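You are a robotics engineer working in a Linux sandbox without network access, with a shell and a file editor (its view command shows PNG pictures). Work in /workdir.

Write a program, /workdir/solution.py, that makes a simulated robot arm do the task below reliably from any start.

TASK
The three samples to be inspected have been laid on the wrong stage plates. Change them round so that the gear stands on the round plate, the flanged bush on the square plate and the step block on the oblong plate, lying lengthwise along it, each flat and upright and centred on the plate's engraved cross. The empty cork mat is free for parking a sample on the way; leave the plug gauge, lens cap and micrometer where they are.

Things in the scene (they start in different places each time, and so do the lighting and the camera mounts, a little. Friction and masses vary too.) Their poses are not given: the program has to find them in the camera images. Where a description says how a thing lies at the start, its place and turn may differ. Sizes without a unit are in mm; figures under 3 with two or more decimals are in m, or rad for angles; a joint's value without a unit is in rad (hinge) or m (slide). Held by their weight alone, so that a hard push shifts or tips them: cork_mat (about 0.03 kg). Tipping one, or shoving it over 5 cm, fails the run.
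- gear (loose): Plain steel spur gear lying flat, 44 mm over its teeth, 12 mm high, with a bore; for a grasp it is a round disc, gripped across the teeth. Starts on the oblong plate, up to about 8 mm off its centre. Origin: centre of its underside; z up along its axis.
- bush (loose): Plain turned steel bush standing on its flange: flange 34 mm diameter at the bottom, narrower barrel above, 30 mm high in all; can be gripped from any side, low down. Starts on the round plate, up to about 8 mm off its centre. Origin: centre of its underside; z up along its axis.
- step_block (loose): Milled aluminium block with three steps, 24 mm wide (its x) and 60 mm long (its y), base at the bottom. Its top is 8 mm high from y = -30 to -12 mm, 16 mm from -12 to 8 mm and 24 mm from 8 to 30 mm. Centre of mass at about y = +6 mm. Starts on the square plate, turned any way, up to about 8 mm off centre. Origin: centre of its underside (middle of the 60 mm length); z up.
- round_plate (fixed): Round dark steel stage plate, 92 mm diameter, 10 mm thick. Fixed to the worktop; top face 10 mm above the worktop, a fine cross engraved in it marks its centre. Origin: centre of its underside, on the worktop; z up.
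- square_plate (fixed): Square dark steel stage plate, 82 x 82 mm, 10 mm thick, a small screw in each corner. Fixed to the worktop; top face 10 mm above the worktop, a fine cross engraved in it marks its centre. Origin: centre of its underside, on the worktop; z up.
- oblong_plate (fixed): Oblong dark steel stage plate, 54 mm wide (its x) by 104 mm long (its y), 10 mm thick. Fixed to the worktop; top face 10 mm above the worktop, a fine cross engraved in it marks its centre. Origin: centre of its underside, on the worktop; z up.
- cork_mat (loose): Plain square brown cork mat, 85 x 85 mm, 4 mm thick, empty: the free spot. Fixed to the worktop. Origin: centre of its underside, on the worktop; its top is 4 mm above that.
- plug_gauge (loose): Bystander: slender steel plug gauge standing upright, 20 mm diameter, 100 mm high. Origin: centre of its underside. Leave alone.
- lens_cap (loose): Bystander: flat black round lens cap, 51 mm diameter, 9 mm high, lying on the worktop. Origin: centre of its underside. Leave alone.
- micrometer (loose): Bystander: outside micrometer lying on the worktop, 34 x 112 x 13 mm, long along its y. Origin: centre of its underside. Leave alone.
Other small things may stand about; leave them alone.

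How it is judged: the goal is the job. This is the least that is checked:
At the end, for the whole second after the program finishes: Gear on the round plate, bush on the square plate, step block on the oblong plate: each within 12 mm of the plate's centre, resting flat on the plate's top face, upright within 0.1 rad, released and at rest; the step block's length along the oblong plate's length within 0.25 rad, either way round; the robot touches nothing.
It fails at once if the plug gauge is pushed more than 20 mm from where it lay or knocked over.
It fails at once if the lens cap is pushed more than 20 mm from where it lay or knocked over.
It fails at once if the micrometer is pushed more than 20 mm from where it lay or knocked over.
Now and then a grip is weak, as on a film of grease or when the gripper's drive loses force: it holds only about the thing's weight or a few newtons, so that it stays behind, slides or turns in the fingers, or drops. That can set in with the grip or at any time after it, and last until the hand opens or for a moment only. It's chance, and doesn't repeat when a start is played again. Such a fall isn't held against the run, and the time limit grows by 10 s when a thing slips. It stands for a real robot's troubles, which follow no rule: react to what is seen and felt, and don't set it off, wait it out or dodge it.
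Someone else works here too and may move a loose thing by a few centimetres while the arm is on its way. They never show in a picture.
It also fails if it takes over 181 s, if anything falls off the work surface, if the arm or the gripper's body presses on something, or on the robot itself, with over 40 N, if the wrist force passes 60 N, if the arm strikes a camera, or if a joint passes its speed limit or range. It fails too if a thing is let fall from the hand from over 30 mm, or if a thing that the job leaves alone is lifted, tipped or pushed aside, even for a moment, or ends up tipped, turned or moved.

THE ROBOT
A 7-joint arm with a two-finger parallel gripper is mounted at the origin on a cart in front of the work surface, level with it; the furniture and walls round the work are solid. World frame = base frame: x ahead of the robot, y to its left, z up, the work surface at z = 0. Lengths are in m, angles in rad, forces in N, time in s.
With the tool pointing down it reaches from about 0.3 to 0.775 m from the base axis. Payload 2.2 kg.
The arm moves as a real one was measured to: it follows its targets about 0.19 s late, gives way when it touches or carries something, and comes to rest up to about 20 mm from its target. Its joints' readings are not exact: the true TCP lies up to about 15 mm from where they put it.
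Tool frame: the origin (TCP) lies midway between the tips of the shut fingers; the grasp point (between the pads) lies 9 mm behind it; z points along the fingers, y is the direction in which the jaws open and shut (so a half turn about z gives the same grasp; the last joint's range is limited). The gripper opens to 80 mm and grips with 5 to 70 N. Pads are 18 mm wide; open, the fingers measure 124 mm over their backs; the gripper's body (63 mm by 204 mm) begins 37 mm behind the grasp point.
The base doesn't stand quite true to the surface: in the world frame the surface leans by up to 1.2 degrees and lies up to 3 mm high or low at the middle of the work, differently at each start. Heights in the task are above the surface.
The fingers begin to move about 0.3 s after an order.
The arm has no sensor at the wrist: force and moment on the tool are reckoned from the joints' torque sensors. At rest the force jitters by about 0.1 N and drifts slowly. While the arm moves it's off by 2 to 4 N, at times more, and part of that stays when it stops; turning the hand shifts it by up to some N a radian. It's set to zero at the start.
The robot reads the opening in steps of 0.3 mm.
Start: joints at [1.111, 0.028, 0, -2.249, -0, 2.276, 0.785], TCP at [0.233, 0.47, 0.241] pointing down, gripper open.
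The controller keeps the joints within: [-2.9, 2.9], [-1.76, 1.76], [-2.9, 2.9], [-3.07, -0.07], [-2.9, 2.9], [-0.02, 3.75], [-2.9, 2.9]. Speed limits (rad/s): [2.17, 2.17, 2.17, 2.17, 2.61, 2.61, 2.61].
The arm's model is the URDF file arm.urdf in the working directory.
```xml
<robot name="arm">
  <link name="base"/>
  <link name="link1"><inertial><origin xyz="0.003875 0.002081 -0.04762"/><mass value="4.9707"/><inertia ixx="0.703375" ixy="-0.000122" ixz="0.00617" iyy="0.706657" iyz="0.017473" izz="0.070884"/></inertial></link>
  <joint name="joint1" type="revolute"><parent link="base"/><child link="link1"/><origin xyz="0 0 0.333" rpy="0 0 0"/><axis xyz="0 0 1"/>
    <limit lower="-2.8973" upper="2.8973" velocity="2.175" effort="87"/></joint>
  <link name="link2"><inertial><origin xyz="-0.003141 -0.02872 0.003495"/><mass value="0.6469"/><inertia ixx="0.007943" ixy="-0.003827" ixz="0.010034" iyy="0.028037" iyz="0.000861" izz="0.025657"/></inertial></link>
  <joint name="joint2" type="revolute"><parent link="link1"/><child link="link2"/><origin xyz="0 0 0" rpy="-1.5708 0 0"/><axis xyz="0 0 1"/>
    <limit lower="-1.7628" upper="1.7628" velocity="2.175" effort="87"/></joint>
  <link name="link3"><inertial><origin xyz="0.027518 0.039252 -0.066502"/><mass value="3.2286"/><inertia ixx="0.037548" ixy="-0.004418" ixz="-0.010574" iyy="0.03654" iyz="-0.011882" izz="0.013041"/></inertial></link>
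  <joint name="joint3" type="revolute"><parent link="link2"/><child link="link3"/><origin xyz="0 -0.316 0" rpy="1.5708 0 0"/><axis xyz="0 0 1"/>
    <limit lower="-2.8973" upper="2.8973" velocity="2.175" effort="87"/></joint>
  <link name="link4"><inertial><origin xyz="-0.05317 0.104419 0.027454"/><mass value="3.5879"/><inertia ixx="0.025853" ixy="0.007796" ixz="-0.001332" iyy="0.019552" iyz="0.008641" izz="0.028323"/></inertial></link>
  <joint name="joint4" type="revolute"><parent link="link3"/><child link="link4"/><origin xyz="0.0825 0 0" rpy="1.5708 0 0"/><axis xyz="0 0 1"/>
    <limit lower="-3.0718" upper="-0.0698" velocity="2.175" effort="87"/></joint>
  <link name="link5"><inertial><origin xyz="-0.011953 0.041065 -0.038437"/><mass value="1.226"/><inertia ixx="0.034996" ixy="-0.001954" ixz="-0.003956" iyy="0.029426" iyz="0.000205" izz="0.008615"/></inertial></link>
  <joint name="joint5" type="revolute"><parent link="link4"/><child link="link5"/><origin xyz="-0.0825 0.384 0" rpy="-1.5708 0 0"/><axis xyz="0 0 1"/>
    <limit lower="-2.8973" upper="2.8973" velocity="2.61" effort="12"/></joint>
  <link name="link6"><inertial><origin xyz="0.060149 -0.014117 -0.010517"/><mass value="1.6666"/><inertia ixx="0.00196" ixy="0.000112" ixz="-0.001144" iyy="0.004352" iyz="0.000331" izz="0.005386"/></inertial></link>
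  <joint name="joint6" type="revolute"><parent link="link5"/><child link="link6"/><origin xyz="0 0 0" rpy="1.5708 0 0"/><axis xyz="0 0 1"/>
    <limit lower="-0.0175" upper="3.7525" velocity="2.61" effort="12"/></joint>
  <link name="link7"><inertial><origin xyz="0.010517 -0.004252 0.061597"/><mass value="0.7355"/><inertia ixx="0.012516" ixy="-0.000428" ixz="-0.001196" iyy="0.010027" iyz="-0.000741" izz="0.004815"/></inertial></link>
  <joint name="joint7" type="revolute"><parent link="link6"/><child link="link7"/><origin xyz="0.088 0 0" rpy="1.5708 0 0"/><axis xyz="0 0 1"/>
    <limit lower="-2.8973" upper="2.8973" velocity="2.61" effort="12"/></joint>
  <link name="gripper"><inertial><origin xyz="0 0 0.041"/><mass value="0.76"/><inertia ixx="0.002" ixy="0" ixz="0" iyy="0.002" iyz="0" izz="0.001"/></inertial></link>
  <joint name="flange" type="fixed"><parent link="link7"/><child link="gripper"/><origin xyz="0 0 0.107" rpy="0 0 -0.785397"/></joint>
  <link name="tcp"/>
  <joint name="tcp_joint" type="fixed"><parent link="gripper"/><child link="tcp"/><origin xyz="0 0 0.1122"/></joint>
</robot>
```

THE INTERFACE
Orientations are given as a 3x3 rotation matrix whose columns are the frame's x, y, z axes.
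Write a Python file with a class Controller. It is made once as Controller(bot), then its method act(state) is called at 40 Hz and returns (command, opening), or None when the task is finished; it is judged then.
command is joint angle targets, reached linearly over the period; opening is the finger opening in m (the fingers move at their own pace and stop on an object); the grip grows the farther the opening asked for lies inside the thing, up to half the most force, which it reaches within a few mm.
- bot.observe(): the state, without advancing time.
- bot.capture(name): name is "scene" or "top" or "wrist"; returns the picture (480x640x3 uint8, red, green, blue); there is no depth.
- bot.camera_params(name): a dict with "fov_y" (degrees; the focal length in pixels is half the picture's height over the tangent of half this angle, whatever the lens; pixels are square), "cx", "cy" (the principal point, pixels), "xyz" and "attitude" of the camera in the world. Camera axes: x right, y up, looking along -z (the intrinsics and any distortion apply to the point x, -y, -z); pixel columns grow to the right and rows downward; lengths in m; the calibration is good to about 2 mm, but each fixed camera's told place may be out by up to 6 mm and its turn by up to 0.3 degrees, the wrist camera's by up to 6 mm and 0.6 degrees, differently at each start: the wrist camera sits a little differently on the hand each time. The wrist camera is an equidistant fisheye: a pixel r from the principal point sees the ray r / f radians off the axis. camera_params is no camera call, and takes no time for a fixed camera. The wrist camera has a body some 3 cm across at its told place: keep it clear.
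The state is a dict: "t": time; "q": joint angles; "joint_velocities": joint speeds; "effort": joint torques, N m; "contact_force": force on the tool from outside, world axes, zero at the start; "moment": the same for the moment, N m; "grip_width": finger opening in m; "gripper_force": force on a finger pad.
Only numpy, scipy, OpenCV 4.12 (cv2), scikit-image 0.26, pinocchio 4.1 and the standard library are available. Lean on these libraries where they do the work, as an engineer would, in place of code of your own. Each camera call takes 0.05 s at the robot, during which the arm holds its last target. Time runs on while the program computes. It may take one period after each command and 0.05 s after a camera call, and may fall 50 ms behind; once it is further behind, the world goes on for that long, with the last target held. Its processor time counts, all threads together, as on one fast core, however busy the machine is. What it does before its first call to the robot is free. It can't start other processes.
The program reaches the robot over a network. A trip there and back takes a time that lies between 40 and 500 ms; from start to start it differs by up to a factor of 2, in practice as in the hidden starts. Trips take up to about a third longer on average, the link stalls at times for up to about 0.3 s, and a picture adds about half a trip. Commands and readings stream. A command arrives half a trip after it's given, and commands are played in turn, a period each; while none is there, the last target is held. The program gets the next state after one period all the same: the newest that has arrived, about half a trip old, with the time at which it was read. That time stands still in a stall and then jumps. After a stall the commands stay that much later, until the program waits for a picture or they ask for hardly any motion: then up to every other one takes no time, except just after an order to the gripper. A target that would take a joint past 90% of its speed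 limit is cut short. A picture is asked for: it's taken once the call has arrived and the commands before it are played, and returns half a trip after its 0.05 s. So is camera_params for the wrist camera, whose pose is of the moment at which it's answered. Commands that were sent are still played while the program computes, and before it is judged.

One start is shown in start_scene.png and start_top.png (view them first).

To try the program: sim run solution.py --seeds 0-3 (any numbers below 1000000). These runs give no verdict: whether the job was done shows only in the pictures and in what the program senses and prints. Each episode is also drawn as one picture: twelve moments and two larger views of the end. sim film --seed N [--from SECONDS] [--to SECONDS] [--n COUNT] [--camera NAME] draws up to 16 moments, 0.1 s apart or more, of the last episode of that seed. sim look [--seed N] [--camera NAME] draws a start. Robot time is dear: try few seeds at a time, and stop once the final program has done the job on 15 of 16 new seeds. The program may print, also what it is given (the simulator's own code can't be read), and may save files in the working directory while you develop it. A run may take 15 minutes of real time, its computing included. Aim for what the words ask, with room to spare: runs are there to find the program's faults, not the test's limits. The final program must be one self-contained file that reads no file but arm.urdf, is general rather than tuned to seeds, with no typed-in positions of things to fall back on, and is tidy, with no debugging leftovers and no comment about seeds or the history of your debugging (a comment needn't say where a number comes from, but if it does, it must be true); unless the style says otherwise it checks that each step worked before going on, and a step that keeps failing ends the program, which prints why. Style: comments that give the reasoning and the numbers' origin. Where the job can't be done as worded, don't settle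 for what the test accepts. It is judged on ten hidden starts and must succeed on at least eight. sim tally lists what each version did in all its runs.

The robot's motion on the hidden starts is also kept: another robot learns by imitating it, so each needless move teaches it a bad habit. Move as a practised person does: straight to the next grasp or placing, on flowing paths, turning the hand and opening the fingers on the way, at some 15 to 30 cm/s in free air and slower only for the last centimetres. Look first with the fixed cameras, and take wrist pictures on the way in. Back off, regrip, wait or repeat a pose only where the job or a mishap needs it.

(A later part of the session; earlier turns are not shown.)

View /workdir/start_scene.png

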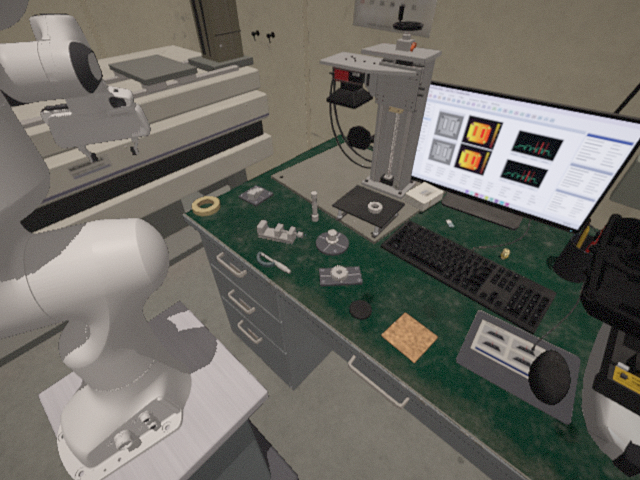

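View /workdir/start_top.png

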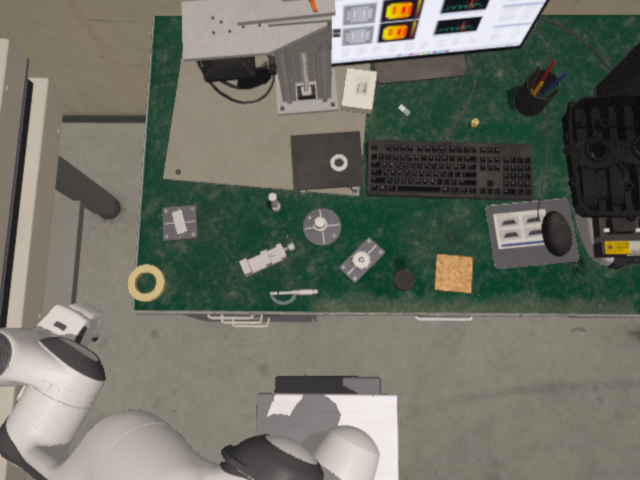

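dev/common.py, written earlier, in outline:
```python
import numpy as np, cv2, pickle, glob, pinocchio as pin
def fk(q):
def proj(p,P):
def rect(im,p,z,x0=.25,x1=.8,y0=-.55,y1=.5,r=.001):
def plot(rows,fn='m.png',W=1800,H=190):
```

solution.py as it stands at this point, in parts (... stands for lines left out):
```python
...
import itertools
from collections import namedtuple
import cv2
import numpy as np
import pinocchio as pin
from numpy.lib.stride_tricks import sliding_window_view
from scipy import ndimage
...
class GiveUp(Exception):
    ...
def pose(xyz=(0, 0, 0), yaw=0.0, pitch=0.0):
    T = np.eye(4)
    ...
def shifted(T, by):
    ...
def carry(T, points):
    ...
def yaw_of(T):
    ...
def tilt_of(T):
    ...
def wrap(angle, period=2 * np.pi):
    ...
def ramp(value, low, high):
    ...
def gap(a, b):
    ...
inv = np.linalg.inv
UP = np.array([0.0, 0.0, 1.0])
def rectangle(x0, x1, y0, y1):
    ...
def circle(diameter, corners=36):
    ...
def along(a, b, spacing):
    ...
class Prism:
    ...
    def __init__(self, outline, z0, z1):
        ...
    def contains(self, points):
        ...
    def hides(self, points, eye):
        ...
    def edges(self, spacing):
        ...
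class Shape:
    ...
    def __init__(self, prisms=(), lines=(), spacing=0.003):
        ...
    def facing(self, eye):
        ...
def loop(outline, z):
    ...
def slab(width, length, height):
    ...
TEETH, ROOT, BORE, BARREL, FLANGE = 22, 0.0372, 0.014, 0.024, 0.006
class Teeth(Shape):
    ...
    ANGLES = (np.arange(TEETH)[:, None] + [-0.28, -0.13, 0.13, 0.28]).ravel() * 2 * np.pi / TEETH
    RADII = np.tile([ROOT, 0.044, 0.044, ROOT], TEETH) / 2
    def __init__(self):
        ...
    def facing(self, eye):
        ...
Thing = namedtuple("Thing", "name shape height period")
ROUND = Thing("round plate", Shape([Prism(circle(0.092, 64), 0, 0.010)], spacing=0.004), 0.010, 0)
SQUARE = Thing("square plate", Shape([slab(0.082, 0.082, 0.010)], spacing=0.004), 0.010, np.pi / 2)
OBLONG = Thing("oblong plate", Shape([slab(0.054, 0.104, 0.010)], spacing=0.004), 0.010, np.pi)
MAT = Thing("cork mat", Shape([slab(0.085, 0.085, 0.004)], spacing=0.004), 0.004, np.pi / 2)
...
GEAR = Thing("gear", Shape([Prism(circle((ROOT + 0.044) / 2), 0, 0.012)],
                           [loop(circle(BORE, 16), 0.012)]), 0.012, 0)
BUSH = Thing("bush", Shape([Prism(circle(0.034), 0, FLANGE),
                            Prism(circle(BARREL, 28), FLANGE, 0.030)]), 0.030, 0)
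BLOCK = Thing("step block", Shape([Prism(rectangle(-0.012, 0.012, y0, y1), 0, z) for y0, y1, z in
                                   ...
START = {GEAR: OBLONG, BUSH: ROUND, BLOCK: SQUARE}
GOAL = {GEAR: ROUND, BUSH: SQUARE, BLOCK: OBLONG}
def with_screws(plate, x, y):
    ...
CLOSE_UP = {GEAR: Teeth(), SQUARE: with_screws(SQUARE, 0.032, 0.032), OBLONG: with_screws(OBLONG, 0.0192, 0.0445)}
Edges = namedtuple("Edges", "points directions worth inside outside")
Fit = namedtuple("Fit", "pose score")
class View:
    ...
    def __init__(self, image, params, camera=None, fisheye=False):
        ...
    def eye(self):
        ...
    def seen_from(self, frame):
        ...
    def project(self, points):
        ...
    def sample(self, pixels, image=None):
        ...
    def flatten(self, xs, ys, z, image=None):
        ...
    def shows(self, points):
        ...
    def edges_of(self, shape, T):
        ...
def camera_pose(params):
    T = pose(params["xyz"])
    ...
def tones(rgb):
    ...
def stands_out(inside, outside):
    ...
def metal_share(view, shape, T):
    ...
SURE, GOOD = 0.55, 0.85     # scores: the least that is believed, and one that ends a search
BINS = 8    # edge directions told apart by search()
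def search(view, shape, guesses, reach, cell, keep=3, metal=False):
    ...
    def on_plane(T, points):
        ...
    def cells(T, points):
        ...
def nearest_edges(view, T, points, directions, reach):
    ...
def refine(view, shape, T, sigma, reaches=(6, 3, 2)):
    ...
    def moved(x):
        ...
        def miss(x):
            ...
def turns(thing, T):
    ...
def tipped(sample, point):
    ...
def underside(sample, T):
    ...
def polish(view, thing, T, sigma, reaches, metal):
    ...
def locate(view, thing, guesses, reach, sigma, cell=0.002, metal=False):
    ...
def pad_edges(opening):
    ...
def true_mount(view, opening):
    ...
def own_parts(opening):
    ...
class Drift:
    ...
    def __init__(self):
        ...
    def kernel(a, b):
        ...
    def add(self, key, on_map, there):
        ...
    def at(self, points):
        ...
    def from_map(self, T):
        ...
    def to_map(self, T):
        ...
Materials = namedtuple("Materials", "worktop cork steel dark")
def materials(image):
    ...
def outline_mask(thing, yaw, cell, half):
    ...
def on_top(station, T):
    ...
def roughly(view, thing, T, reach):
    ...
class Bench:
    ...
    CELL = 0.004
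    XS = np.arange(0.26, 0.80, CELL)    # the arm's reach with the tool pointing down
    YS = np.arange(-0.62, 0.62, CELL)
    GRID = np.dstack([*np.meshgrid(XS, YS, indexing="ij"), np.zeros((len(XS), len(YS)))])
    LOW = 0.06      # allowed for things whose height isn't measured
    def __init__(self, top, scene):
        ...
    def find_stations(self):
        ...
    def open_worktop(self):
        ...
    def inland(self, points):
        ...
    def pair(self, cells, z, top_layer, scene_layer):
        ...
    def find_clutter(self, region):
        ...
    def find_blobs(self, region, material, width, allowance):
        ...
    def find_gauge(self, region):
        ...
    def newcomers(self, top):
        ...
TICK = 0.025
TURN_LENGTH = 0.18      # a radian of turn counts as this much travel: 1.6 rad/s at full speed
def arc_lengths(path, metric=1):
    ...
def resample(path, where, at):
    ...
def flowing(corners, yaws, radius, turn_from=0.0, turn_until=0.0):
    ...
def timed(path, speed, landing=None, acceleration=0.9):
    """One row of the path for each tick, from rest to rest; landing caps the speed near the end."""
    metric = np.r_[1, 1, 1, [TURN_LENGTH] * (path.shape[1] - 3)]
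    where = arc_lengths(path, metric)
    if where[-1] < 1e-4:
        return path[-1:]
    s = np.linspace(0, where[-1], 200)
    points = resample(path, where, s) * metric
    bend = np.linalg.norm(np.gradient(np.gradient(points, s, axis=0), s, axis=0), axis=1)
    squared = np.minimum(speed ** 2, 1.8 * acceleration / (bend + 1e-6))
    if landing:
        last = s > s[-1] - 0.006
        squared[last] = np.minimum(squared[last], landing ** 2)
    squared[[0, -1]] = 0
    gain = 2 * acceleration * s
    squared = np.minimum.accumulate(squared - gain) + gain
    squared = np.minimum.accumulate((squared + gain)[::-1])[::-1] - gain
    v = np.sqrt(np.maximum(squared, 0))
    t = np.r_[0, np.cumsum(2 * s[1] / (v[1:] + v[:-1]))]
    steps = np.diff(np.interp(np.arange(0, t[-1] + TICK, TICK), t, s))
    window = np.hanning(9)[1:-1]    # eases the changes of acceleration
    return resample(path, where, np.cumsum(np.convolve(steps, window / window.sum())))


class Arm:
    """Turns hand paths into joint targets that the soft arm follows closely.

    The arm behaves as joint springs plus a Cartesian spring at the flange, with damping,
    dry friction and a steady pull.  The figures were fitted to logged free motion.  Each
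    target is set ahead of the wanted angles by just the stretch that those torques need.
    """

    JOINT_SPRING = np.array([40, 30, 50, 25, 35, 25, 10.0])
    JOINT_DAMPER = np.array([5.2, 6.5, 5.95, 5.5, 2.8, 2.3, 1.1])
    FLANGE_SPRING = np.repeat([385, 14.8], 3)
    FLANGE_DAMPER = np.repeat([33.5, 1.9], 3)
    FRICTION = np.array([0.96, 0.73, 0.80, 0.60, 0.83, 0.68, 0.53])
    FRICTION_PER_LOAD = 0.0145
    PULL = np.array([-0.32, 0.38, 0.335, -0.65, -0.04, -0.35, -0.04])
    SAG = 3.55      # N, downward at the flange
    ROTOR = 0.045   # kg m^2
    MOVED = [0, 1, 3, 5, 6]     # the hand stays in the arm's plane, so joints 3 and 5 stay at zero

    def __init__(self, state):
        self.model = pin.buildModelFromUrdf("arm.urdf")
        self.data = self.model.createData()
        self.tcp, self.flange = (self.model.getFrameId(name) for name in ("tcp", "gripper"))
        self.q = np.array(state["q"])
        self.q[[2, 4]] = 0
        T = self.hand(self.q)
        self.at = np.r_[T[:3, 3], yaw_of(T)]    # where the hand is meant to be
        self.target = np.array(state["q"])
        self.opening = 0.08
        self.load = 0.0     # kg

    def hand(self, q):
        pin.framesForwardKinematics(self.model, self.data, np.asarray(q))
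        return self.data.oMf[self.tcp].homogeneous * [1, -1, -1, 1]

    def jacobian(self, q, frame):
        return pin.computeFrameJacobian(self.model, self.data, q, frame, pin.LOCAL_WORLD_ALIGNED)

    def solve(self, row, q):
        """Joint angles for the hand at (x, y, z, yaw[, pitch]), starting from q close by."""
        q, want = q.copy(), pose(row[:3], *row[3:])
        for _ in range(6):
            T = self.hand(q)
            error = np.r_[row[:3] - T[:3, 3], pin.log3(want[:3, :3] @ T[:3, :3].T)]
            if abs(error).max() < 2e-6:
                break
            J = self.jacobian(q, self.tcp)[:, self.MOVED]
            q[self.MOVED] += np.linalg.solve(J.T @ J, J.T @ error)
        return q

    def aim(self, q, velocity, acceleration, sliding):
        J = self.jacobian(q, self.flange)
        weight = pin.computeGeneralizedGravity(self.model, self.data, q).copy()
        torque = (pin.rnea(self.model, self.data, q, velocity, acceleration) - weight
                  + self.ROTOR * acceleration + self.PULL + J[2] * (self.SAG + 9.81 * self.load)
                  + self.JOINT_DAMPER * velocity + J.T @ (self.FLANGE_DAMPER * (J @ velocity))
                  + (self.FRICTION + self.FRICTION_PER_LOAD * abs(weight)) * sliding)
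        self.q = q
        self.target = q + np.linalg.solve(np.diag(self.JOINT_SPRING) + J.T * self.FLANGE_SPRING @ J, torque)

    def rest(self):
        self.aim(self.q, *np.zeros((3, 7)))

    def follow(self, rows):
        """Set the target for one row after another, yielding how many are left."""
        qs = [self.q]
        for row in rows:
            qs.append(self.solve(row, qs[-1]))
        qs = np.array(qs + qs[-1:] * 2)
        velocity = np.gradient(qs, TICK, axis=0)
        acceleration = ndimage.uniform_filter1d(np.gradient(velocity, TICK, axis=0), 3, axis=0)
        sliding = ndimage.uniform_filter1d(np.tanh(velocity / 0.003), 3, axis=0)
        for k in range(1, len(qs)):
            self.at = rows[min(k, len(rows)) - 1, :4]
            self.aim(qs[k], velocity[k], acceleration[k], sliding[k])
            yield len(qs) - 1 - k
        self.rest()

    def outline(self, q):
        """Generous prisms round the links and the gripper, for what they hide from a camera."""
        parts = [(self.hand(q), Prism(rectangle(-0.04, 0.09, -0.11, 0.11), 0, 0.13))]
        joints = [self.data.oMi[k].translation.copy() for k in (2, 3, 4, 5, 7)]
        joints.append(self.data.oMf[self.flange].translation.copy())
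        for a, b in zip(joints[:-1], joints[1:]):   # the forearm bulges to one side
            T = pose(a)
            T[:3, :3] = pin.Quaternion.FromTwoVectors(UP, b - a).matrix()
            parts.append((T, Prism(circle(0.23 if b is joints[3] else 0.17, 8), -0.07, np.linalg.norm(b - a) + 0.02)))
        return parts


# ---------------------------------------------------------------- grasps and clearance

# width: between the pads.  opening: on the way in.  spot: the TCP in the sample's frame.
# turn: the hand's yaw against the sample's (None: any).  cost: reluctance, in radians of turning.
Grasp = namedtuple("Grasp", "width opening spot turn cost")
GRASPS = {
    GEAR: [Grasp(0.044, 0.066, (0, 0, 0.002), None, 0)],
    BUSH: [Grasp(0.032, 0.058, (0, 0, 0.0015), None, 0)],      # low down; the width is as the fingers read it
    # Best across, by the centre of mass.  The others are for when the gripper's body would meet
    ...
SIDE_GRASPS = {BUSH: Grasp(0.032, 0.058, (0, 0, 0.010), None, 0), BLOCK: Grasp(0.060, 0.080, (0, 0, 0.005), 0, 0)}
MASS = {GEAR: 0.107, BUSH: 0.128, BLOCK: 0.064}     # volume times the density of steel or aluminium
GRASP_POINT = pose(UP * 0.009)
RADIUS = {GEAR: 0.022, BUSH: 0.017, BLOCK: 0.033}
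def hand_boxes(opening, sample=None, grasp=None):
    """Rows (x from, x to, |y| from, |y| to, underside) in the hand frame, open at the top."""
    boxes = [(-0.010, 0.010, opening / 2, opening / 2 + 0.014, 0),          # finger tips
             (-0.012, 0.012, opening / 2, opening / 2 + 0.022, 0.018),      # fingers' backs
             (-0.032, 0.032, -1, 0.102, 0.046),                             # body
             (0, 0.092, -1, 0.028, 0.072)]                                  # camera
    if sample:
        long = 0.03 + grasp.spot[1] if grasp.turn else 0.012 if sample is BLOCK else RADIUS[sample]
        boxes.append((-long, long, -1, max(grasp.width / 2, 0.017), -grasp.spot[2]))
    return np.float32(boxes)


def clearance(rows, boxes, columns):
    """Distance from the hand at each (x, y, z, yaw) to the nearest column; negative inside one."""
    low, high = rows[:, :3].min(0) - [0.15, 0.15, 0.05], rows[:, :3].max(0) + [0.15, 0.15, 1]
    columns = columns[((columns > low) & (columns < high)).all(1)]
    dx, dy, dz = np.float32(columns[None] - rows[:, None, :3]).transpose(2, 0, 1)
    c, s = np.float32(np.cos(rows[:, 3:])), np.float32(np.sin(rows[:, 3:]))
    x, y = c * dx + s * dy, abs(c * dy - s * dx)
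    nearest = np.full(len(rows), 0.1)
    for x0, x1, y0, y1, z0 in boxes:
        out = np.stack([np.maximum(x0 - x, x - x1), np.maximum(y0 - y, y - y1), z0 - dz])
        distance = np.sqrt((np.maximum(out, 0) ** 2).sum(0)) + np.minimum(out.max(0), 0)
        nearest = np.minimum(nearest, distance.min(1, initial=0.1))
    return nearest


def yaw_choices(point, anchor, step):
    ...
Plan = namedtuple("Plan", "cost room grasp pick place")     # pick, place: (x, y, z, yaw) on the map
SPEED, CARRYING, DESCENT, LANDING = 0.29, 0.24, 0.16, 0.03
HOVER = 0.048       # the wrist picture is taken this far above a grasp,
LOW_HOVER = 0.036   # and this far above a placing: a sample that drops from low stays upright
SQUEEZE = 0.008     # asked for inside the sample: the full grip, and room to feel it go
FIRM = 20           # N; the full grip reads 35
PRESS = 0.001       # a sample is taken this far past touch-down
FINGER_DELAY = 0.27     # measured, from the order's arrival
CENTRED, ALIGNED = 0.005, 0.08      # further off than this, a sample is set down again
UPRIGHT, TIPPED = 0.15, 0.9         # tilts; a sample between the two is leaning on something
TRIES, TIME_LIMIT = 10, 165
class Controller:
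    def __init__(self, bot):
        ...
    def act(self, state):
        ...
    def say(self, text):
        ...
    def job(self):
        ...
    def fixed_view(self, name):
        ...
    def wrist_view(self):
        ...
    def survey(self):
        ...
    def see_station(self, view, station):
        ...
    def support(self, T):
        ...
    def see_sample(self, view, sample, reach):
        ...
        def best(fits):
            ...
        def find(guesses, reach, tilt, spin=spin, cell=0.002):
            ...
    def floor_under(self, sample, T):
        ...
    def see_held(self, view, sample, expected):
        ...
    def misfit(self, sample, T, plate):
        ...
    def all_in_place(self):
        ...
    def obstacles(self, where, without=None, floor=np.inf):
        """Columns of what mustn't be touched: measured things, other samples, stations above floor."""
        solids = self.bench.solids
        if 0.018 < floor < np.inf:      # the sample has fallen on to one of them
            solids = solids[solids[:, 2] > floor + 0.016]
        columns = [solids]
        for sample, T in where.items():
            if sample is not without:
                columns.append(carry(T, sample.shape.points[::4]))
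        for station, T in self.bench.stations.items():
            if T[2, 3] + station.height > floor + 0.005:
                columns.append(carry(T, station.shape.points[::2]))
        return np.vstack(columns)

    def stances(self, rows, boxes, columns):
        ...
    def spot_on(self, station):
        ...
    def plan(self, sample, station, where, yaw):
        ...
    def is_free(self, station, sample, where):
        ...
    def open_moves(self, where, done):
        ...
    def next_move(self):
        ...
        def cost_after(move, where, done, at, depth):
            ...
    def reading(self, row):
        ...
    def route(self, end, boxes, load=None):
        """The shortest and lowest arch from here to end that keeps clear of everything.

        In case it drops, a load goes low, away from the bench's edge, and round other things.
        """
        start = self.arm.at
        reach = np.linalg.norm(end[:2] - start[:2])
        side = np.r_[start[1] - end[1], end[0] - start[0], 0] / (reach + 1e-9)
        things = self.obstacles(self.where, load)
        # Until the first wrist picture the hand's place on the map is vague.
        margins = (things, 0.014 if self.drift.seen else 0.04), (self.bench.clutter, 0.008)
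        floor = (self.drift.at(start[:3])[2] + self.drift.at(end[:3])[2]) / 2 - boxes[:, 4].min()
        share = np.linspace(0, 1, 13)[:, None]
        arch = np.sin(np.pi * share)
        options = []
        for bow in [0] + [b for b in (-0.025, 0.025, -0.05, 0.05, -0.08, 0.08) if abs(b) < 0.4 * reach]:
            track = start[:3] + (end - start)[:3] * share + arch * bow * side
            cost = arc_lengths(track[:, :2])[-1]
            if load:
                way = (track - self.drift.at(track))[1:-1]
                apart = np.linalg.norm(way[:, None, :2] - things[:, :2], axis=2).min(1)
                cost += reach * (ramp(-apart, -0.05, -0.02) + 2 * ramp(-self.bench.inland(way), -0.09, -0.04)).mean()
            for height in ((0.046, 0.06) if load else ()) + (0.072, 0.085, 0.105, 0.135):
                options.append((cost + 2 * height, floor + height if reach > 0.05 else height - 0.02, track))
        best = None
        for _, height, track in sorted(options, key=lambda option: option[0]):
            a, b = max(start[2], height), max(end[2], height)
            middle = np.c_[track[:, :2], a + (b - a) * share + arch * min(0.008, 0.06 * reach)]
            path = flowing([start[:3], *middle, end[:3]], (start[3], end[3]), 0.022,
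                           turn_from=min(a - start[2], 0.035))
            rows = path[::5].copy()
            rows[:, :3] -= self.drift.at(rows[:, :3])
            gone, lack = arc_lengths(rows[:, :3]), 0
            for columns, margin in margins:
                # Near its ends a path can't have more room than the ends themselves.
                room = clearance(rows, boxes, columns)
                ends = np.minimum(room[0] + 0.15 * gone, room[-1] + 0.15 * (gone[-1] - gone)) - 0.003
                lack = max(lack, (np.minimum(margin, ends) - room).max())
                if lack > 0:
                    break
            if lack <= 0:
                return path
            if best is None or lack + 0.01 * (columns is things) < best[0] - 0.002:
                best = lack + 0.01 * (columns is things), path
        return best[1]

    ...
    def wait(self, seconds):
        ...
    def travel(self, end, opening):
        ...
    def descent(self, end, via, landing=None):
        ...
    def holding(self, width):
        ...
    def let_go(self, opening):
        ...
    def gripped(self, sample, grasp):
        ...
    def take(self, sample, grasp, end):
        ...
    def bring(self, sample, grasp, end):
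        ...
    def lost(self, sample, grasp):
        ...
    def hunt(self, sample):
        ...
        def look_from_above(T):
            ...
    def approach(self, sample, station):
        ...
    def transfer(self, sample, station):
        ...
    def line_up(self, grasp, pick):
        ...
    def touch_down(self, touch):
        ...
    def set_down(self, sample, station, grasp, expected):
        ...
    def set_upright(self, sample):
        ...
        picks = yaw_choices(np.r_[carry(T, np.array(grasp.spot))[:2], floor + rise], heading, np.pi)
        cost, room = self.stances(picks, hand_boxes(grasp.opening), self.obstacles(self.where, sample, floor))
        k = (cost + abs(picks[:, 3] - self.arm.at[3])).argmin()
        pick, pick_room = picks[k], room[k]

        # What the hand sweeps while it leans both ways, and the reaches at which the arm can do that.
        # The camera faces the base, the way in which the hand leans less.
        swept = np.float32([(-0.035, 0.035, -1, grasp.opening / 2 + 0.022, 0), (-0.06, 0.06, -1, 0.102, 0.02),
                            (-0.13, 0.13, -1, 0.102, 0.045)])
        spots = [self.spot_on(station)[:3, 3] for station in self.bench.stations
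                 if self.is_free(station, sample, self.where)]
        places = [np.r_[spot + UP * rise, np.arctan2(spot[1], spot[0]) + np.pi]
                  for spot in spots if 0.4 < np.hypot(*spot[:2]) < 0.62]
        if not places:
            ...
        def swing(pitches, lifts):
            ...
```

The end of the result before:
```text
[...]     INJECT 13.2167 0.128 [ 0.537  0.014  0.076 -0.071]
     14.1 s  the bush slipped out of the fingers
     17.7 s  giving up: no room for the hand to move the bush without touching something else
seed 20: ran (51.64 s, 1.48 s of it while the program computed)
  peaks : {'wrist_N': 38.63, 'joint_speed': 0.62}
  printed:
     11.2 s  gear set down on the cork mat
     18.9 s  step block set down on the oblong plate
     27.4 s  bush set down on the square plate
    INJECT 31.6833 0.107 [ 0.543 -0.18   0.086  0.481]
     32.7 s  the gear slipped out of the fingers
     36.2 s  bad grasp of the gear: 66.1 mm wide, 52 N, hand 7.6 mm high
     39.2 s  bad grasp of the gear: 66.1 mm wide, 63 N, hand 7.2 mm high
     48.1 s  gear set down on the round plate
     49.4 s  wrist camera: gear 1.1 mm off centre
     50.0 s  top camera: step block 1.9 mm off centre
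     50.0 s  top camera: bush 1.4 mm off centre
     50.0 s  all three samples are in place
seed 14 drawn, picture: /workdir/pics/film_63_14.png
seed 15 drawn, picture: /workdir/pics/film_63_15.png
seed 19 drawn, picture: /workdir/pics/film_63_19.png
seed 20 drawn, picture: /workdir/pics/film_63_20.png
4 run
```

```bash
cd /workdir/dev; for s in 17 15 19 20; do python show.py $s | tail -n 7 | cut -c1-420; cp m2.png w$s.png; cp m.png t$s.png; done; python - <<'E'
import cv2,numpy as np
cv2.imwrite('m.png',np.vstack([cv2.imread(f'/workdir/pics/film_{a}.png')[675:] for a in ('59_17','63_15','63_19')]))
E
```

View /workdir/dev/m.png

View /workdir/dev/w20.png

```text
4 wrist 15.7 err [ 0.9  1.7 -0. ] -0.002 0.003  | oblong plate 0.85 [ 540.  -351.7    3.5] tilt 0.02 | oblong plate 0.85 [ 540.  -351.7    3.5] tilt 0.02 | gear 0.99 [ 537.3 -357.6   15.1] tilt 0.01
5 wrist 21.2 err [-0.   0.2  0.1] 0.001 0.0  | gear 0.97 [ 1.3 -0.1 -1.7] tilt 0.02 | round plate 0.86 [486.8 304.5  12.6] tilt 0.01
6 wrist 24.6 err [-0.2 -0.  -0.3] -0.0 0.001  | square plate 0.80 [498.4  14.6   7.3] tilt 0.02 | square plate 0.80 [498.4  14.6   7.3] tilt 0.02 | step block 0.97 [499.2  10.9  18. ] tilt 0.01
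7 wrist 28.6 err [-1.   0.6 -0.8] -0.001 0.005  | step block 1.00 [ 8.7 -0.2 -7.8] tilt 0.02 | oblong plate 0.98 [ 540.2 -351.2    2.9] tilt 0.00
8 wrist 31.7 err [-0.9  0.3 -0.3] 0.001 0.004  | cork mat 0.87 [ 491.9 -132.6    5.5] tilt 0.02 | cork mat 0.87 [ 491.9 -132.6    5.5] tilt 0.02 | bush 0.00 [ 487.9 -131.     9.7] tilt 0.00 | bush 0.14 [ 511.7 -125.7   25.5] tilt 0.08 | bush 0.00 [ 487.9 -131.    45.1] tilt 0.00 | bush 0.38 [ 506.7 -126.3   23.7] tilt 0.26 | bush 0.51 [ 503.4 -125.3   26.3] tilt 1.73 | bush 0.27 [ 513.2 -127.5   42.1] tilt 3.02
9 wrist 33.1 err [-0.9  0.4 -0.4] 0.001 0.003  | bush 0.16 [ 524.8 -130.     6.6] tilt 0.01 | bush 0.18 [ 515.4 -133.9   28.3] tilt 0.04 | bush 0.26 [ 509.4 -123.3   51.2] tilt 0.09 | bush 0.32 [ 509.8 -121.9   50.4] tilt 0.18 | bush 0.71 [ 504.2 -126.5   25.8] tilt 1.73 | bush 0.63 [ 410.3 -205.4   41.9] tilt 2.90
10 wrist 34.6 err [-0.9  0.3 -0.5] -0.002 0.004  | cork mat 0.87 [ 492.1 -132.6    5.6] tilt 0.02 | cork mat 0.87 [ 492.1 -132.6    5.6] tilt 0.02 | bush 0.22 [ 418.4 -208.4   11.2] tilt 0.00 | bush 0.17 [ 509.9 -125.6   27.1] tilt 0.01 | bush 0.14 [ 499.9 -115.8   45.7] tilt 0.06 | bush 0.46 [ 412.2 -224.6    9.1] tilt 0.66 | bush 0.72 [ 503.6 -125.3   26.3] tilt 1.72 | bush 0.28 [ 512.  -128.7   45.4] tilt 3.07
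4 wrist 9.6 err [0.6 0.4 1. ] 0.001 0.002  | bush 0.98 [ 0.5  0.1 -5.9] tilt 0.02 | cork mat 0.70 [493.  251.9  -2. ] tilt 0.01 | cork mat 0.92 [496.2 251.6   8. ] tilt 0.01
5 wrist 13.1 err [ 0.   0.1 -0. ] 0.0 0.0  | oblong plate 0.90 [537.5   3.2   3.6] tilt 0.01 | oblong plate 0.90 [537.5   3.2   3.6] tilt 0.01 | gear 0.97 [533.    0.2  15.1] tilt 0.01
6 wrist 16.1 err [-0.6 -0.  -0.9] -0.001 0.002  | gear 0.90 [ 0.4  0.  -1.2] tilt 0.02 | round plate 0.93 [ 454.1 -151.9    0.5] tilt 0.01
7 wrist 19.2 err [ 0.4 -0.1 -0.1] 0.0 0.001  | square plate 0.88 [ 490.4 -327.    -0.8] tilt 0.01 | square plate 0.88 [ 490.4 -327.    -0.8] tilt 0.01 | step block 0.95 [ 490.2 -325.3    9.8] tilt 0.00
8 wrist 23.7 err [-0.6  0.3 -1.2] -0.001 0.001  | step block 0.98 [ 8.2  0.2 -8.1] tilt 0.01 | oblong plate 0.96 [537.6   2.2   3.8] tilt 0.01
9 wrist 27.0 err [ 0.2 -0.1  0.1] 0.001 0.0  | cork mat 0.94 [496.  252.1   7.9] tilt 0.03 | cork mat 0.94 [496.  252.1   7.9] tilt 0.03 | bush 0.86 [496.9 252.2  12.4] tilt 0.01
10 wrist 32.6 err [-1.1 -0.  -0.6] -0.002 0.005  | bush 0.86 [577.9  81.    5.3] tilt 0.03 | bush 0.91 [577.1  81.4   7. ] tilt 0.07 | bush 0.08 [541.8  88.4  44.7] tilt 0.08 | bush 0.93 [577.5  81.2   6.6] tilt 0.07 | bush 0.61 [571.6  83.4  13.4] tilt 1.68 | bush 0.26 [571.4  82.6  34.7] tilt 3.06
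3 wrist 4.1 err [0.1 0.2 0. ] -0.0 0.0  | square plate 0.78 [516.8 353.6  11. ] tilt 0.03 | square plate 0.78 [516.8 353.6  11. ] tilt 0.03 | step block 0.96 [512.6 358.7  21.8] tilt 0.02
4 wrist 8.6 err [-0.9 -0.  -1.5] -0.0 0.002  | step block 0.98 [ 6.9 -0.1 -7.9] tilt 0.03 | cork mat 0.92 [439.3 -81.    4.4] tilt 0.02 | cork mat 0.92 [439.3 -81.    4.4] tilt 0.02
5 wrist 11.6 err [ 0.2  0.1 -0.2] 0.001 0.0  | round plate 0.92 [542.   -5.2   6.1] tilt 0.02 | round plate 0.93 [542.   -5.1   6.1] tilt 0.02 | bush 0.97 [537.9   1.8  17.9] tilt 0.02
6 wrist 17.7 err [-1.3 -0.3 -0.7] -0.002 0.006  | bush 0.95 [565.7 114.4   8.8] tilt 0.04
9 wrist 29.4 err [ 0.1 -0.  -0.1] -0.0 0.0  | cork mat 0.95 [ 528.7 -296.6   12.1] tilt 0.03 | cork mat 0.95 [ 528.7 -296.6   12.1] tilt 0.03 | gear 1.00 [ 529.6 -297.    17.8] tilt 0.02
10 wrist 35.0 err [1.  1.5 0.6] 0.002 0.002  | gear 0.84 [547.9 -65.5   9.5] tilt 0.00 | gear 0.37 [557.7 -64.9  30. ] tilt 0.03 | gear 0.24 [539.5 -95.5  46. ] tilt 0.04 | gear 0.82 [547.6 -65.7   9.2] tilt 0.02
11 wrist 38.0 err [-0.4 -2.3 -0. ] -0.009 0.001  | gear 0.83 [547.9 -57.3   9.5] tilt 0.00 | gear 0.31 [556.9 -56.5  30. ] tilt 0.05 | gear 0.25 [542.5 -95.5  48.7] tilt 0.03 | gear 0.86 [548.  -57.4   9.7] tilt 0.02
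12 wrist 41.0 err [-0.4 -2.4 -0. ] -0.005 0.002  | gear 0.87 [548.9 -51.    9.6] tilt 0.01 | gear 0.28 [559.5 -48.9  27.5] tilt 0.07 | gear 0.17 [578.6  21.5  49.8] tilt 0.02 | gear 0.84 [548.9 -51.1   9.6] tilt 0.02
13 wrist 46.7 err [ 0.2 -0.6 -1.1] 0.001 0.003  | gear 0.80 [ 1.6 -0.3 -1.1] tilt 0.03 | gear 0.27 [-14.5  -0.2  -9.1] tilt 0.72 | round plate 0.94 [527.8 316.8   4.2] tilt 0.01
14 wrist 49.4 err [ 0.2 -0.4  0.2] 0.001 0.003  | round plate 0.98 [527.9 316.6   3.9] tilt 0.02 | gear 0.98 [529.1 316.6  16.2] tilt 0.02
15 top 50.0 err [ 0.2 -0.4  0.2] 0.001 0.003
```

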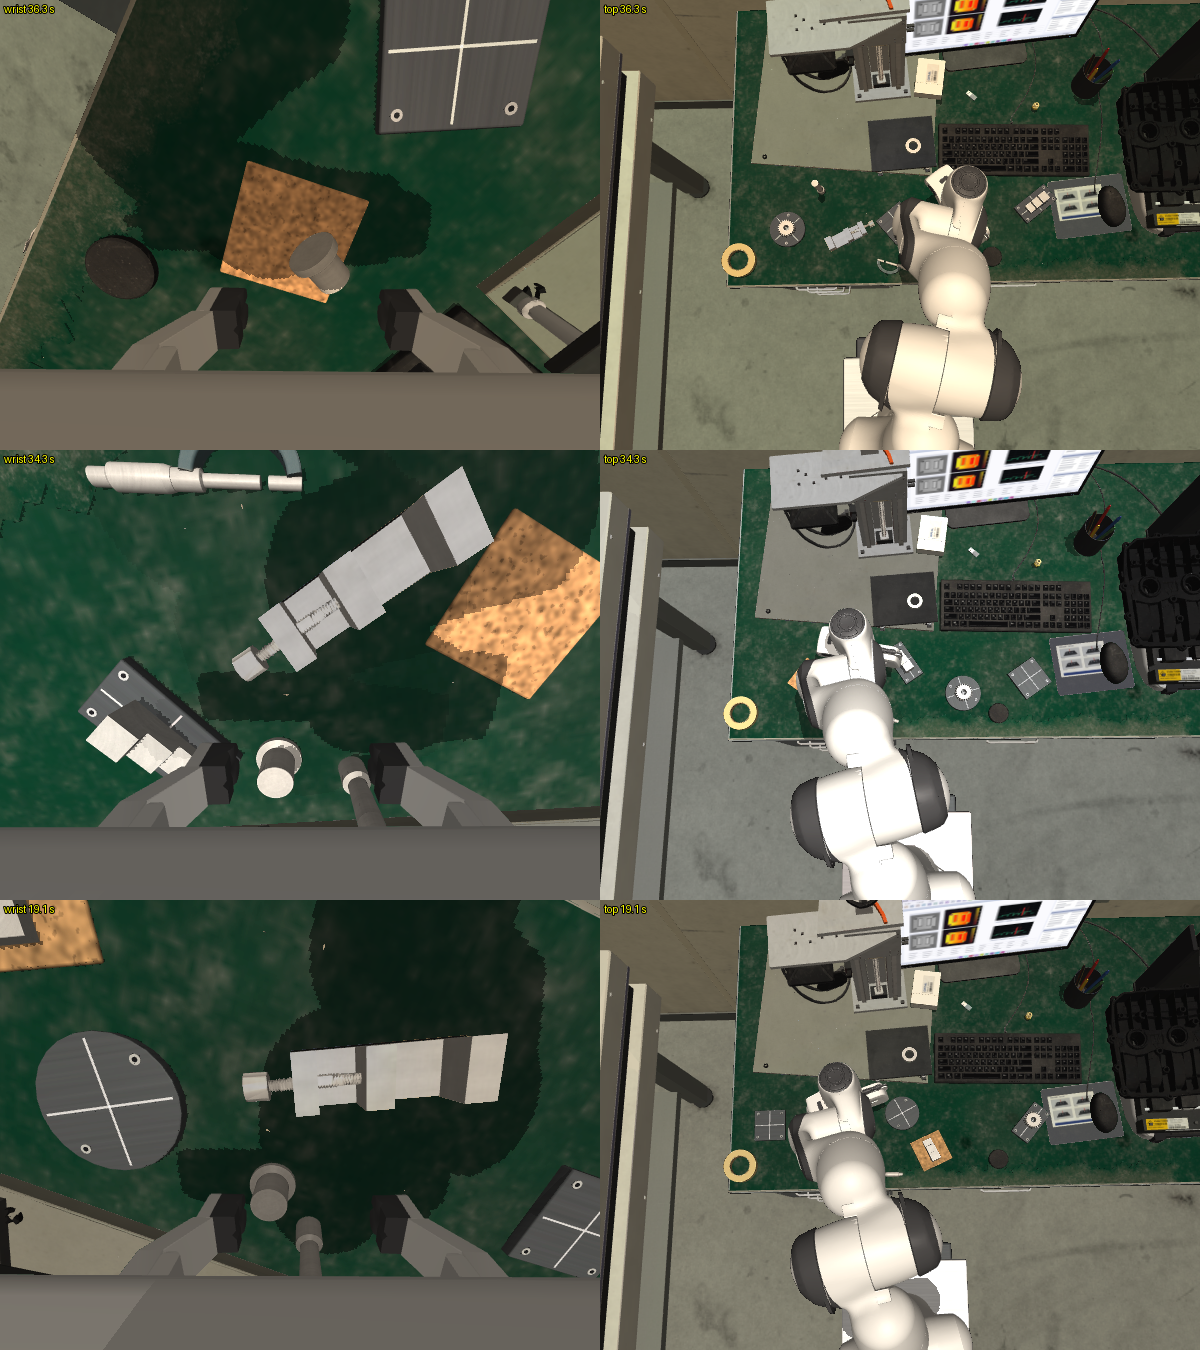

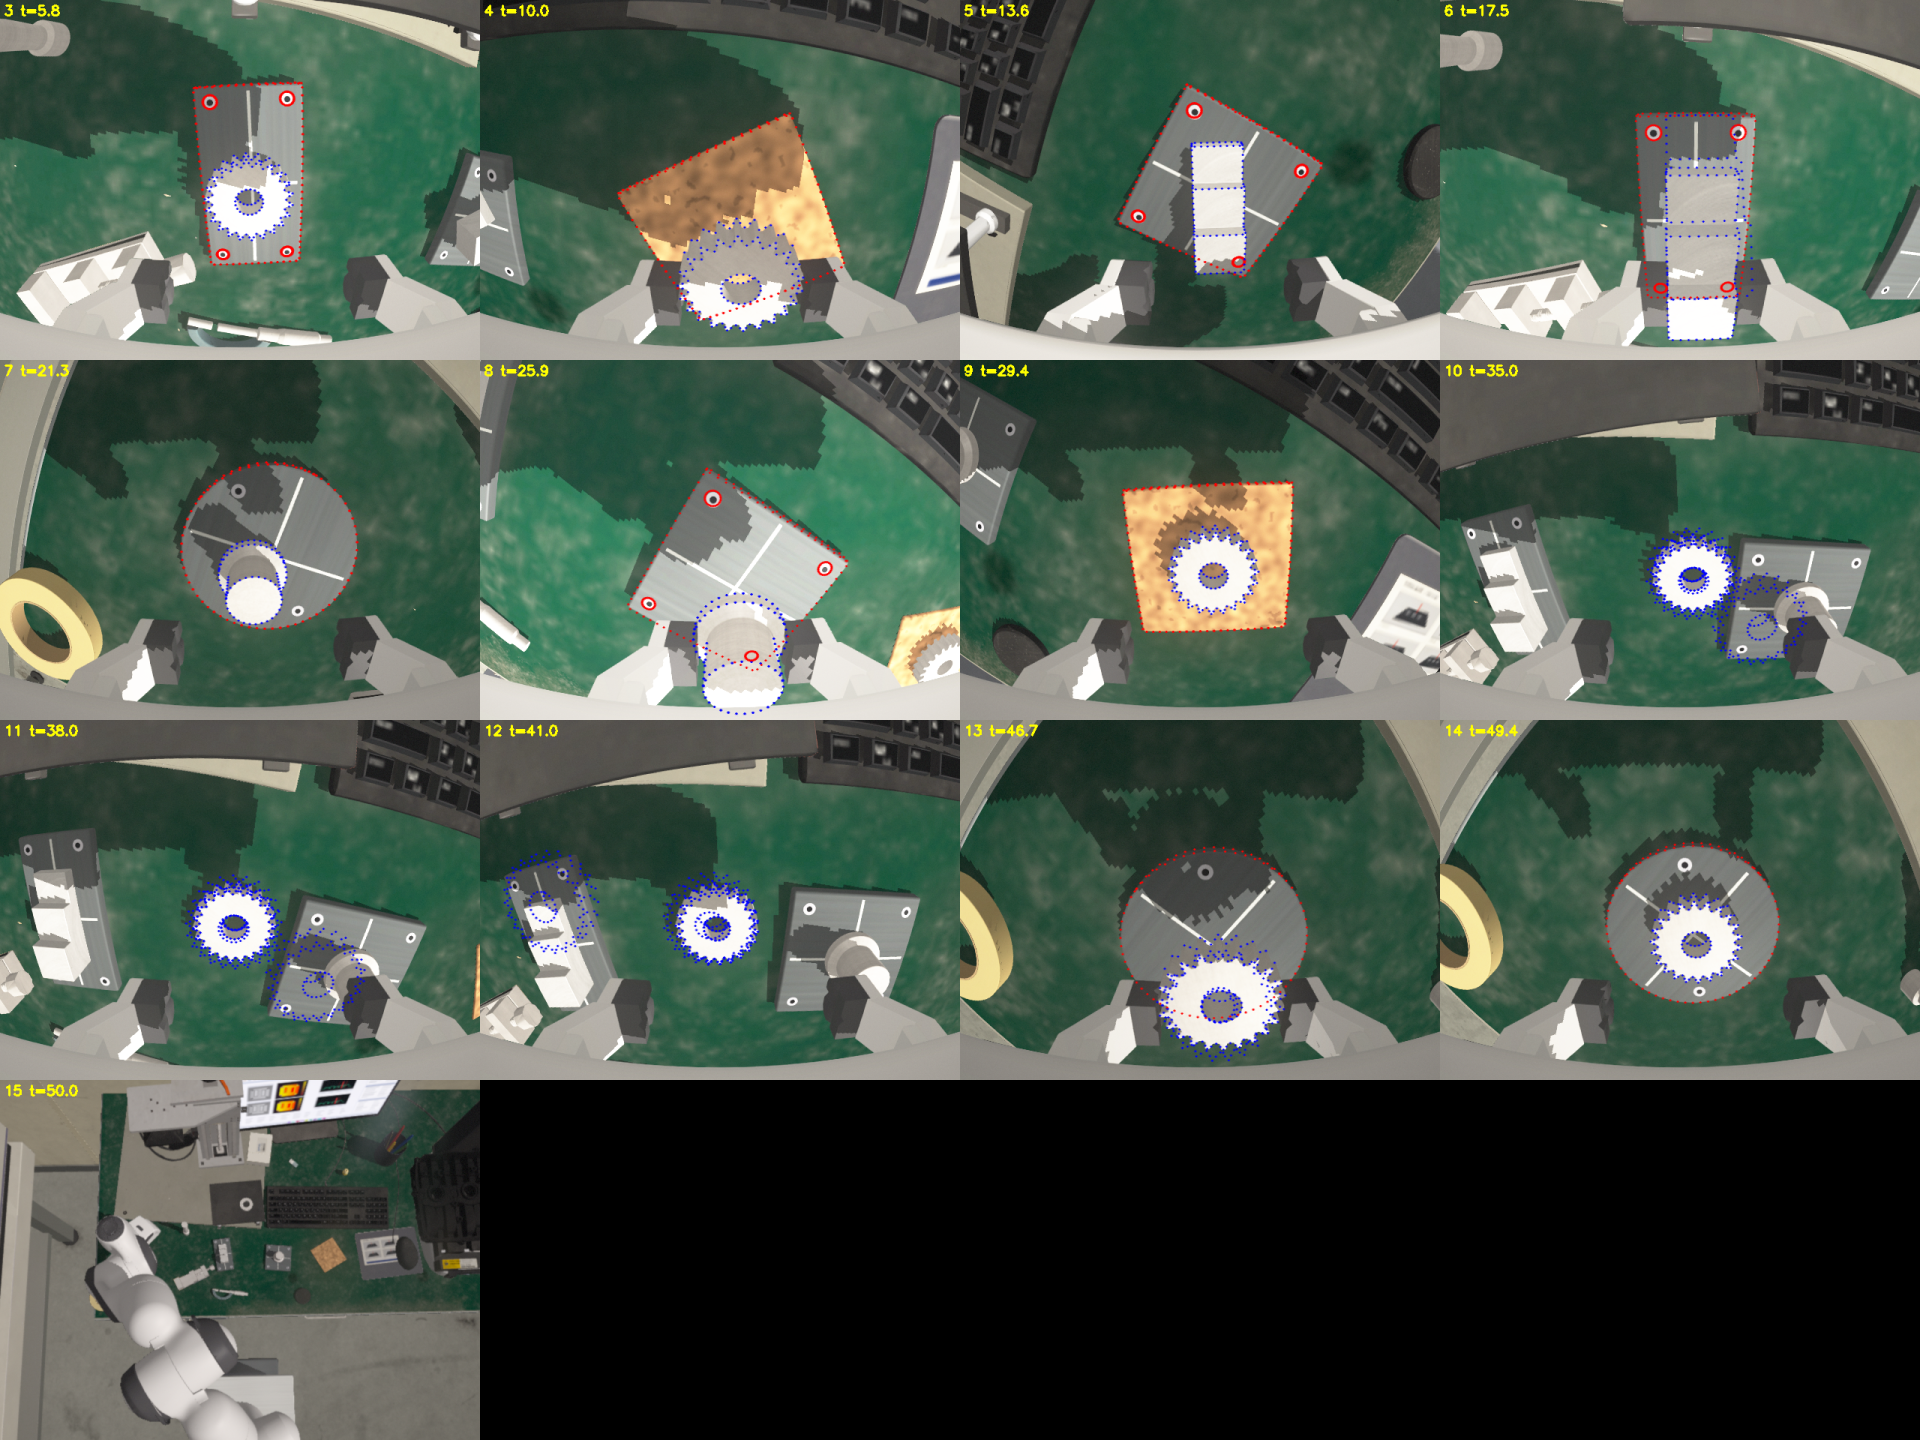

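```bash
cd /workdir; python - <<'E'
exec(open('dev/ed.py').read())
rep('''                columns.append(carry(T, station.shape.points[::2]))
''','''                columns += [carry(T, station.shape.points[::2] * [k, k, 1]) for k in (1, 0.8, 0.6, 0.4)]
''')
rep('''    boxes = [(-0.010, 0.010, opening / 2, opening / 2 + 0.014, 0),          # finger tips
             (-0.012, 0.012, opening / 2, opening / 2 + 0.022, 0.018),      # fingers' backs
             (-0.032, 0.032, -1, 0.102, 0.046),                             # body
             (0, 0.092, -1, 0.028, 0.072)]                                  # camera
''','''    boxes = [(-0.010, 0.010, opening / 2 + 0.014, 0),       # finger tips and the gap they close
             (-0.012, 0.012, opening / 2 + 0.022, 0.018),   # fingers' backs
             (-0.032, 0.032, 0.102, 0.046),                 # body
             (0, 0.092, 0.028, 0.072)]                      # camera
''')
rep("(x from, x to, |y| from, |y| to, underside)","(x from, x to, half the size in y, underside)")
rep("boxes.append((-long, long, -1, max(","boxes.append((-long, long, max(")
rep("for x0, x1, y0, y1, z0 in boxes:","for x0, x1, half, z0 in boxes:")
rep("np.maximum(y0 - y, y - y1), z0 - dz])","y - half, z0 - dz])")
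rep("boxes[:, 4].min()","boxes[:, 3].min()")
between("        swept = np.float32(","        spots = ",'''        swept = np.float32([(-0.035, 0.035, grasp.opening / 2 + 0.022, 0), (-0.06, 0.06, 0.102, 0.014),
                            (-0.09, 0.09, 0.102, 0.027), (-0.13, 0.13, 0.06, 0.055), (0, 0.12, 0.028, 0.019)])
''')
rep('''    BUSH: [Grasp(0.032, 0.058, (0, 0, 0.0015), None, 0)],      # low down; the width is as the fingers read it
''','''    # Low down, where the fingers read 32 mm; by its top if the gripper's body would meet something.
    BUSH: [Grasp(0.032, 0.058, (0, 0, 0.0015), None, 0),
           Grasp(0.025, 0.050, (0, 0, 0.021), None, 6)],
''')
save()
E
cd dev; python show.py 20 | sed -n 4p; OMP_NUM_THREADS=1 python plans.py | cut -c1-200; cat > rp.py <<'E'
from common import *
import os,sys
os.chdir('/workdir');exec(open('solution.py').read())
for seed,sample,p in ((15,BUSH,(577.9,81)),(19,BUSH,(565.7,114.4)),(20,GEAR,(547.9,-65.5))):
    d=pickle.load(open(f'dev/run{seed}.pkl','rb'))
    class B:
        def observe(s):return d['log'][0]
    c=Controller(B());c.bench=Bench(View(d['pics'][0]['im'],d['top']),View(d['pics'][1]['im'],d['scene']))
    for n,a,b in d['drift']:c.drift.add(n,a,a+b)
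    T=c.drift.to_map(pose((p[0]/1000,p[1]/1000,0)));T[2,3]=0
    g=c.bench.solids[-12:].mean(0);print('gauge',np.linalg.norm(g[:2]-T[:2,3]),g,T[:3,3])
    print(c.plan(sample,GOAL[sample],{sample:T},0.5))
E
python rp.py
```

```text
6 wrist 17.5 err [-0.4  0.1 -0.9] -0.0 0.001  | step block 0.75 [ 7.9 -0.  -9.3] tilt 0.02 | step block 0.37 [25.3 -0.4 -8.5] tilt 0.50 | oblong plate 0.93 [538.   47.9   7.4] tilt 0.02
000 stage 71 n 1200 | bush0 room  22 z 199  80 r  16 | gear0 room  32 z  79  80 r  17 | step0 room  10 z  80  54 r  10 | bush0 room  19 z  80  52 r  35 0.02
001 stage 62 n 1206 | bush0 room  34 z 199  80 r  20 | gear0 room  37 z  79  80 r  31 | step0 room  33 z  80  80 r  35 | bush0 room  32 z  79  53 r  49 0.12
002 stage 65 n 1210 | bush0 room  24 z 199  54 r  17 | gear0 room  22 z  79  54 r  18 | step0 room  20 z  80  80 r  20 | bush0 room  30 z  79  53 r  30 0.02
003 stage 68 n 1204 | step0 room   6 z 199 143 r   6 | bush0 room  35 z  79  54 r  18 | gear0 room  15 z  80  79 r  16 | step0 room  27 z  79  54 r  41 0.05
004 stage 65 n 1362 | gear0 room  26 z 199  80 r  16 | step2 room   8 z  79  68 r   8 | bush0 room  27 z  80  54 r  35 | gear0 room  24 z  79  54 r  46 0.02
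005 stage 62 n 1334 | bush0 room  26 z 199 113 r  20 | gear0 room  31 z  80  80 r  17 | step0 room  35 z  80  53 r  46 | bush0 room  27 z  80  53 r  27 0.02
006 stage 62 n 1379 | bush0 room  19 z 199  80 r  22 | gear0 room  41 z  78  80 r  22 | step0 room  26 z  80  54 r  26 | bush0 room  21 z  79  53 r  21 0.01
007 stage 65 n 1228 | bush0 room  13 z 199  80 r  22 | gear0 room  21 z  80  80 r  21 | step0 room  10 z  80  68 r  10 | bush0 room  13 z  80  53 r  13 0.03
008 stage 62 n 1207 | step0 room  66 z 199  80 r  26 | bush0 room  22 z  80  53 r  22 | gear0 room  11 z  80  54 r  19 | step0 room  10 z  80  80 r  19 0.03
009 stage 62 n 1305 | gear0 room  27 z 199  80 r  22 | step0 room  72 z  80  80 r  29 | bush0 room  21 z  80  54 r  30 | gear0 room  24 z  80  68 r  27 0.03
010 stage 65 n 1198 | gear0 room  13 z 199  80 r  13 | step0 room  14 z  80  80 r  14 | bush0 room  32 z  79  53 r  60 | gear0 room  16 z  80  80 r  16 0.02
011 stage 65 n 1229 | bush0 room  32 z 199  93 r  16 | gear0 room  30 z  80  53 r  30 | step0 room  19 z  80  54 r  40 | bush0 room  42 z  80  80 r  20 0.02
012 stage 68 n 1306 | gear0 room  25 z 199  80 r  20 | step3 room  14 z  79 113 r  14 | bush0 room  14 z  80  54 r  14 | gear0 room  11 z  79  54 r  37 0.02
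013 stage 62 n 1187 | bush0 room  53 z 199  93 r  15 | gear0 room  27 z  80  54 r  21 | step0 room  13 z  79  53 r  37 | bush0 room  51 z  80  80 r  15 0.01
014 stage 68 n 1196 | gear0 room  30 z 199  80 r  17 | step0 room  13 z  79  80 r  13 | bush0 room  21 z  80  54 r  27 | gear0 room  19 z  79  52 r  19 0.02
015 stage 65 n 1345 | bush0 room  31 z 199  80 r  21 | gear0 room  18 z  80  53 r  18 | step0 room   8 z  79  54 r  36 | bush0 room  32 z  80  80 r  17 0.01
016 stage 62 n 1285 | step0 room  47 z 199  80 r  24 | bush0 room  26 z  79  80 r  22 | gear0 room  36 z  80  68 r  40 | step0 room  50 z  79  53 r  53 0.01
017 stage 68 n 1209 | bush0 room  32 z 199 143 r  32 | gear0 room  28 z  80  80 r  17 | step0 room  20 z  80  54 r  20 | bush0 room  20 z  80  53 r  32 0.03
018 stage 65 n 1188 | step0 room  37 z 199  68 r  18 | bush0 room  44 z  79  80 r  21 | gear0 room  16 z  80  54 r  16 | step0 room  25 z  79  53 r  33 0.01
019 stage 65 n 1208 | step0 room  40 z 199  80 r  17 | bush0 room  18 z  79  80 r  18 | gear0 room  18 z  80  54 r  21 | step0 room  21 z  78  54 r  37 0.01
020 stage 74 n 1233 | gear0 room  10 z 199  68 r  10 | step0 room  15 z  79  53 r  15 | bush0 room  29 z  80  80 r  20 | gear0 room  25 z  79  80 r  19 0.02
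021 stage 62 n 1182 | gear0 room  33 z 199  80 r  19 | step0 room  16 z  79  80 r  28 | bush0 room  49 z  80  53 r  66 | gear0 room  41 z  79  54 r  24 0.01
022 stage 62 n 1239 | step0 room  34 z 199  80 r  16 | bush0 room  40 z  78  93 r  15 | gear0 room  30 z  80  53 r  31 | step0 room  25 z  79  54 r  37 0.02
023 stage 68 n 1295 | bush0 room  14 z 199  80 r  23 | gear0 room  25 z  80  53 r  31 | step0 room  25 z  80  53 r  50 | bush0 room  14 z  80  80 r  14 0.01
024 stage 65 n 1409 | gear0 room  51 z 199  80 r  18 | step2.5 room  12 z  93  54 r  12 | bush0 room  13 z  79  53 r  24 | gear0 room  38 z  80  80 r  17 0.03
025 stage 62 n 1166 | step0 room  50 z 199  80 r  25 | bush0 room  25 z  79  80 r  23 | gear0 room  29 z  80  52 r  54 | step0 room  46 z  79  53 r  54 0.02
026 stage 62 n 1237 | bush0 room  20 z 199  80 r  18 | gear0 room  26 z  80  53 r  37 | step0 room  25 z  80  54 r  13 | bush0 room  15 z  80  80 r  18 0.01
027 stage 65 n 1193 | gear0 room  45 z 199  80 r  21 | step0 room  25 z  79  80 r  25 | bush0 room  19 z  80  54 r  23 | gear0 room  22 z  79  53 r  47 0.01
028 stage 65 n 1267 | step2 room   6 z 199  80 r   6 | bush0 room  29 z  93  54 r  38 | gear0 room  38 z  80  78 r  56 | step2 room  14 z  80  80 r  14 0.03
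029 stage 65 n 1198 | bush0 room  16 z 199  54 r  15 | gear0 room  19 z  80  53 r  36 | step0 room  56 z  80  52 r  60 | bush0 room  22 z  80  80 r  22 0.02
gauge 0.05457471007839208 [0.58  0.14  0.104] [0.5698 0.0864 0.    ]
Plan(cost=np.float64(14.435866556878324), room=np.float64(-0.00327976793050766), grasp=Grasp(width=0.032, opening=0.058, spot=(0, 0, 0.0015), turn=None, cost=0), pick=array([ 0.5698,  0.0864,  0.0015, -1.03  ]), place=array([ 0.4842, -0.3161,  0.0115, -1.2   ]))
gauge 0.0459873251614218 [0.588 0.16  0.104] [0.5606 0.123  0.    ]
Plan(cost=np.float64(21.262496803079625), room=np.float64(-0.003911692649126053), grasp=Grasp(width=0.025, opening=0.05, spot=(0, 0, 0.021), turn=None, cost=6), pick=array([0.5606, 0.123 , 0.021 , 3.56  ]), place=array([0.5114, 0.3598, 0.031 , 3.73  ]))
gauge 0.23738684362916754 [0.604 0.16  0.104] [ 0.5403 -0.0687  0.    ]
Plan(cost=np.float64(8.965307523278751), room=np.float64(0.00011406466364860535), grasp=Grasp(width=0.044, opening=0.066, spot=(0, 0, 0.002), turn=None, cost=0), pick=array([ 0.5403, -0.0687,  0.002 ,  1.01  ]), place=array([0.5174, 0.3097, 0.012 , 1.01  ]))
```

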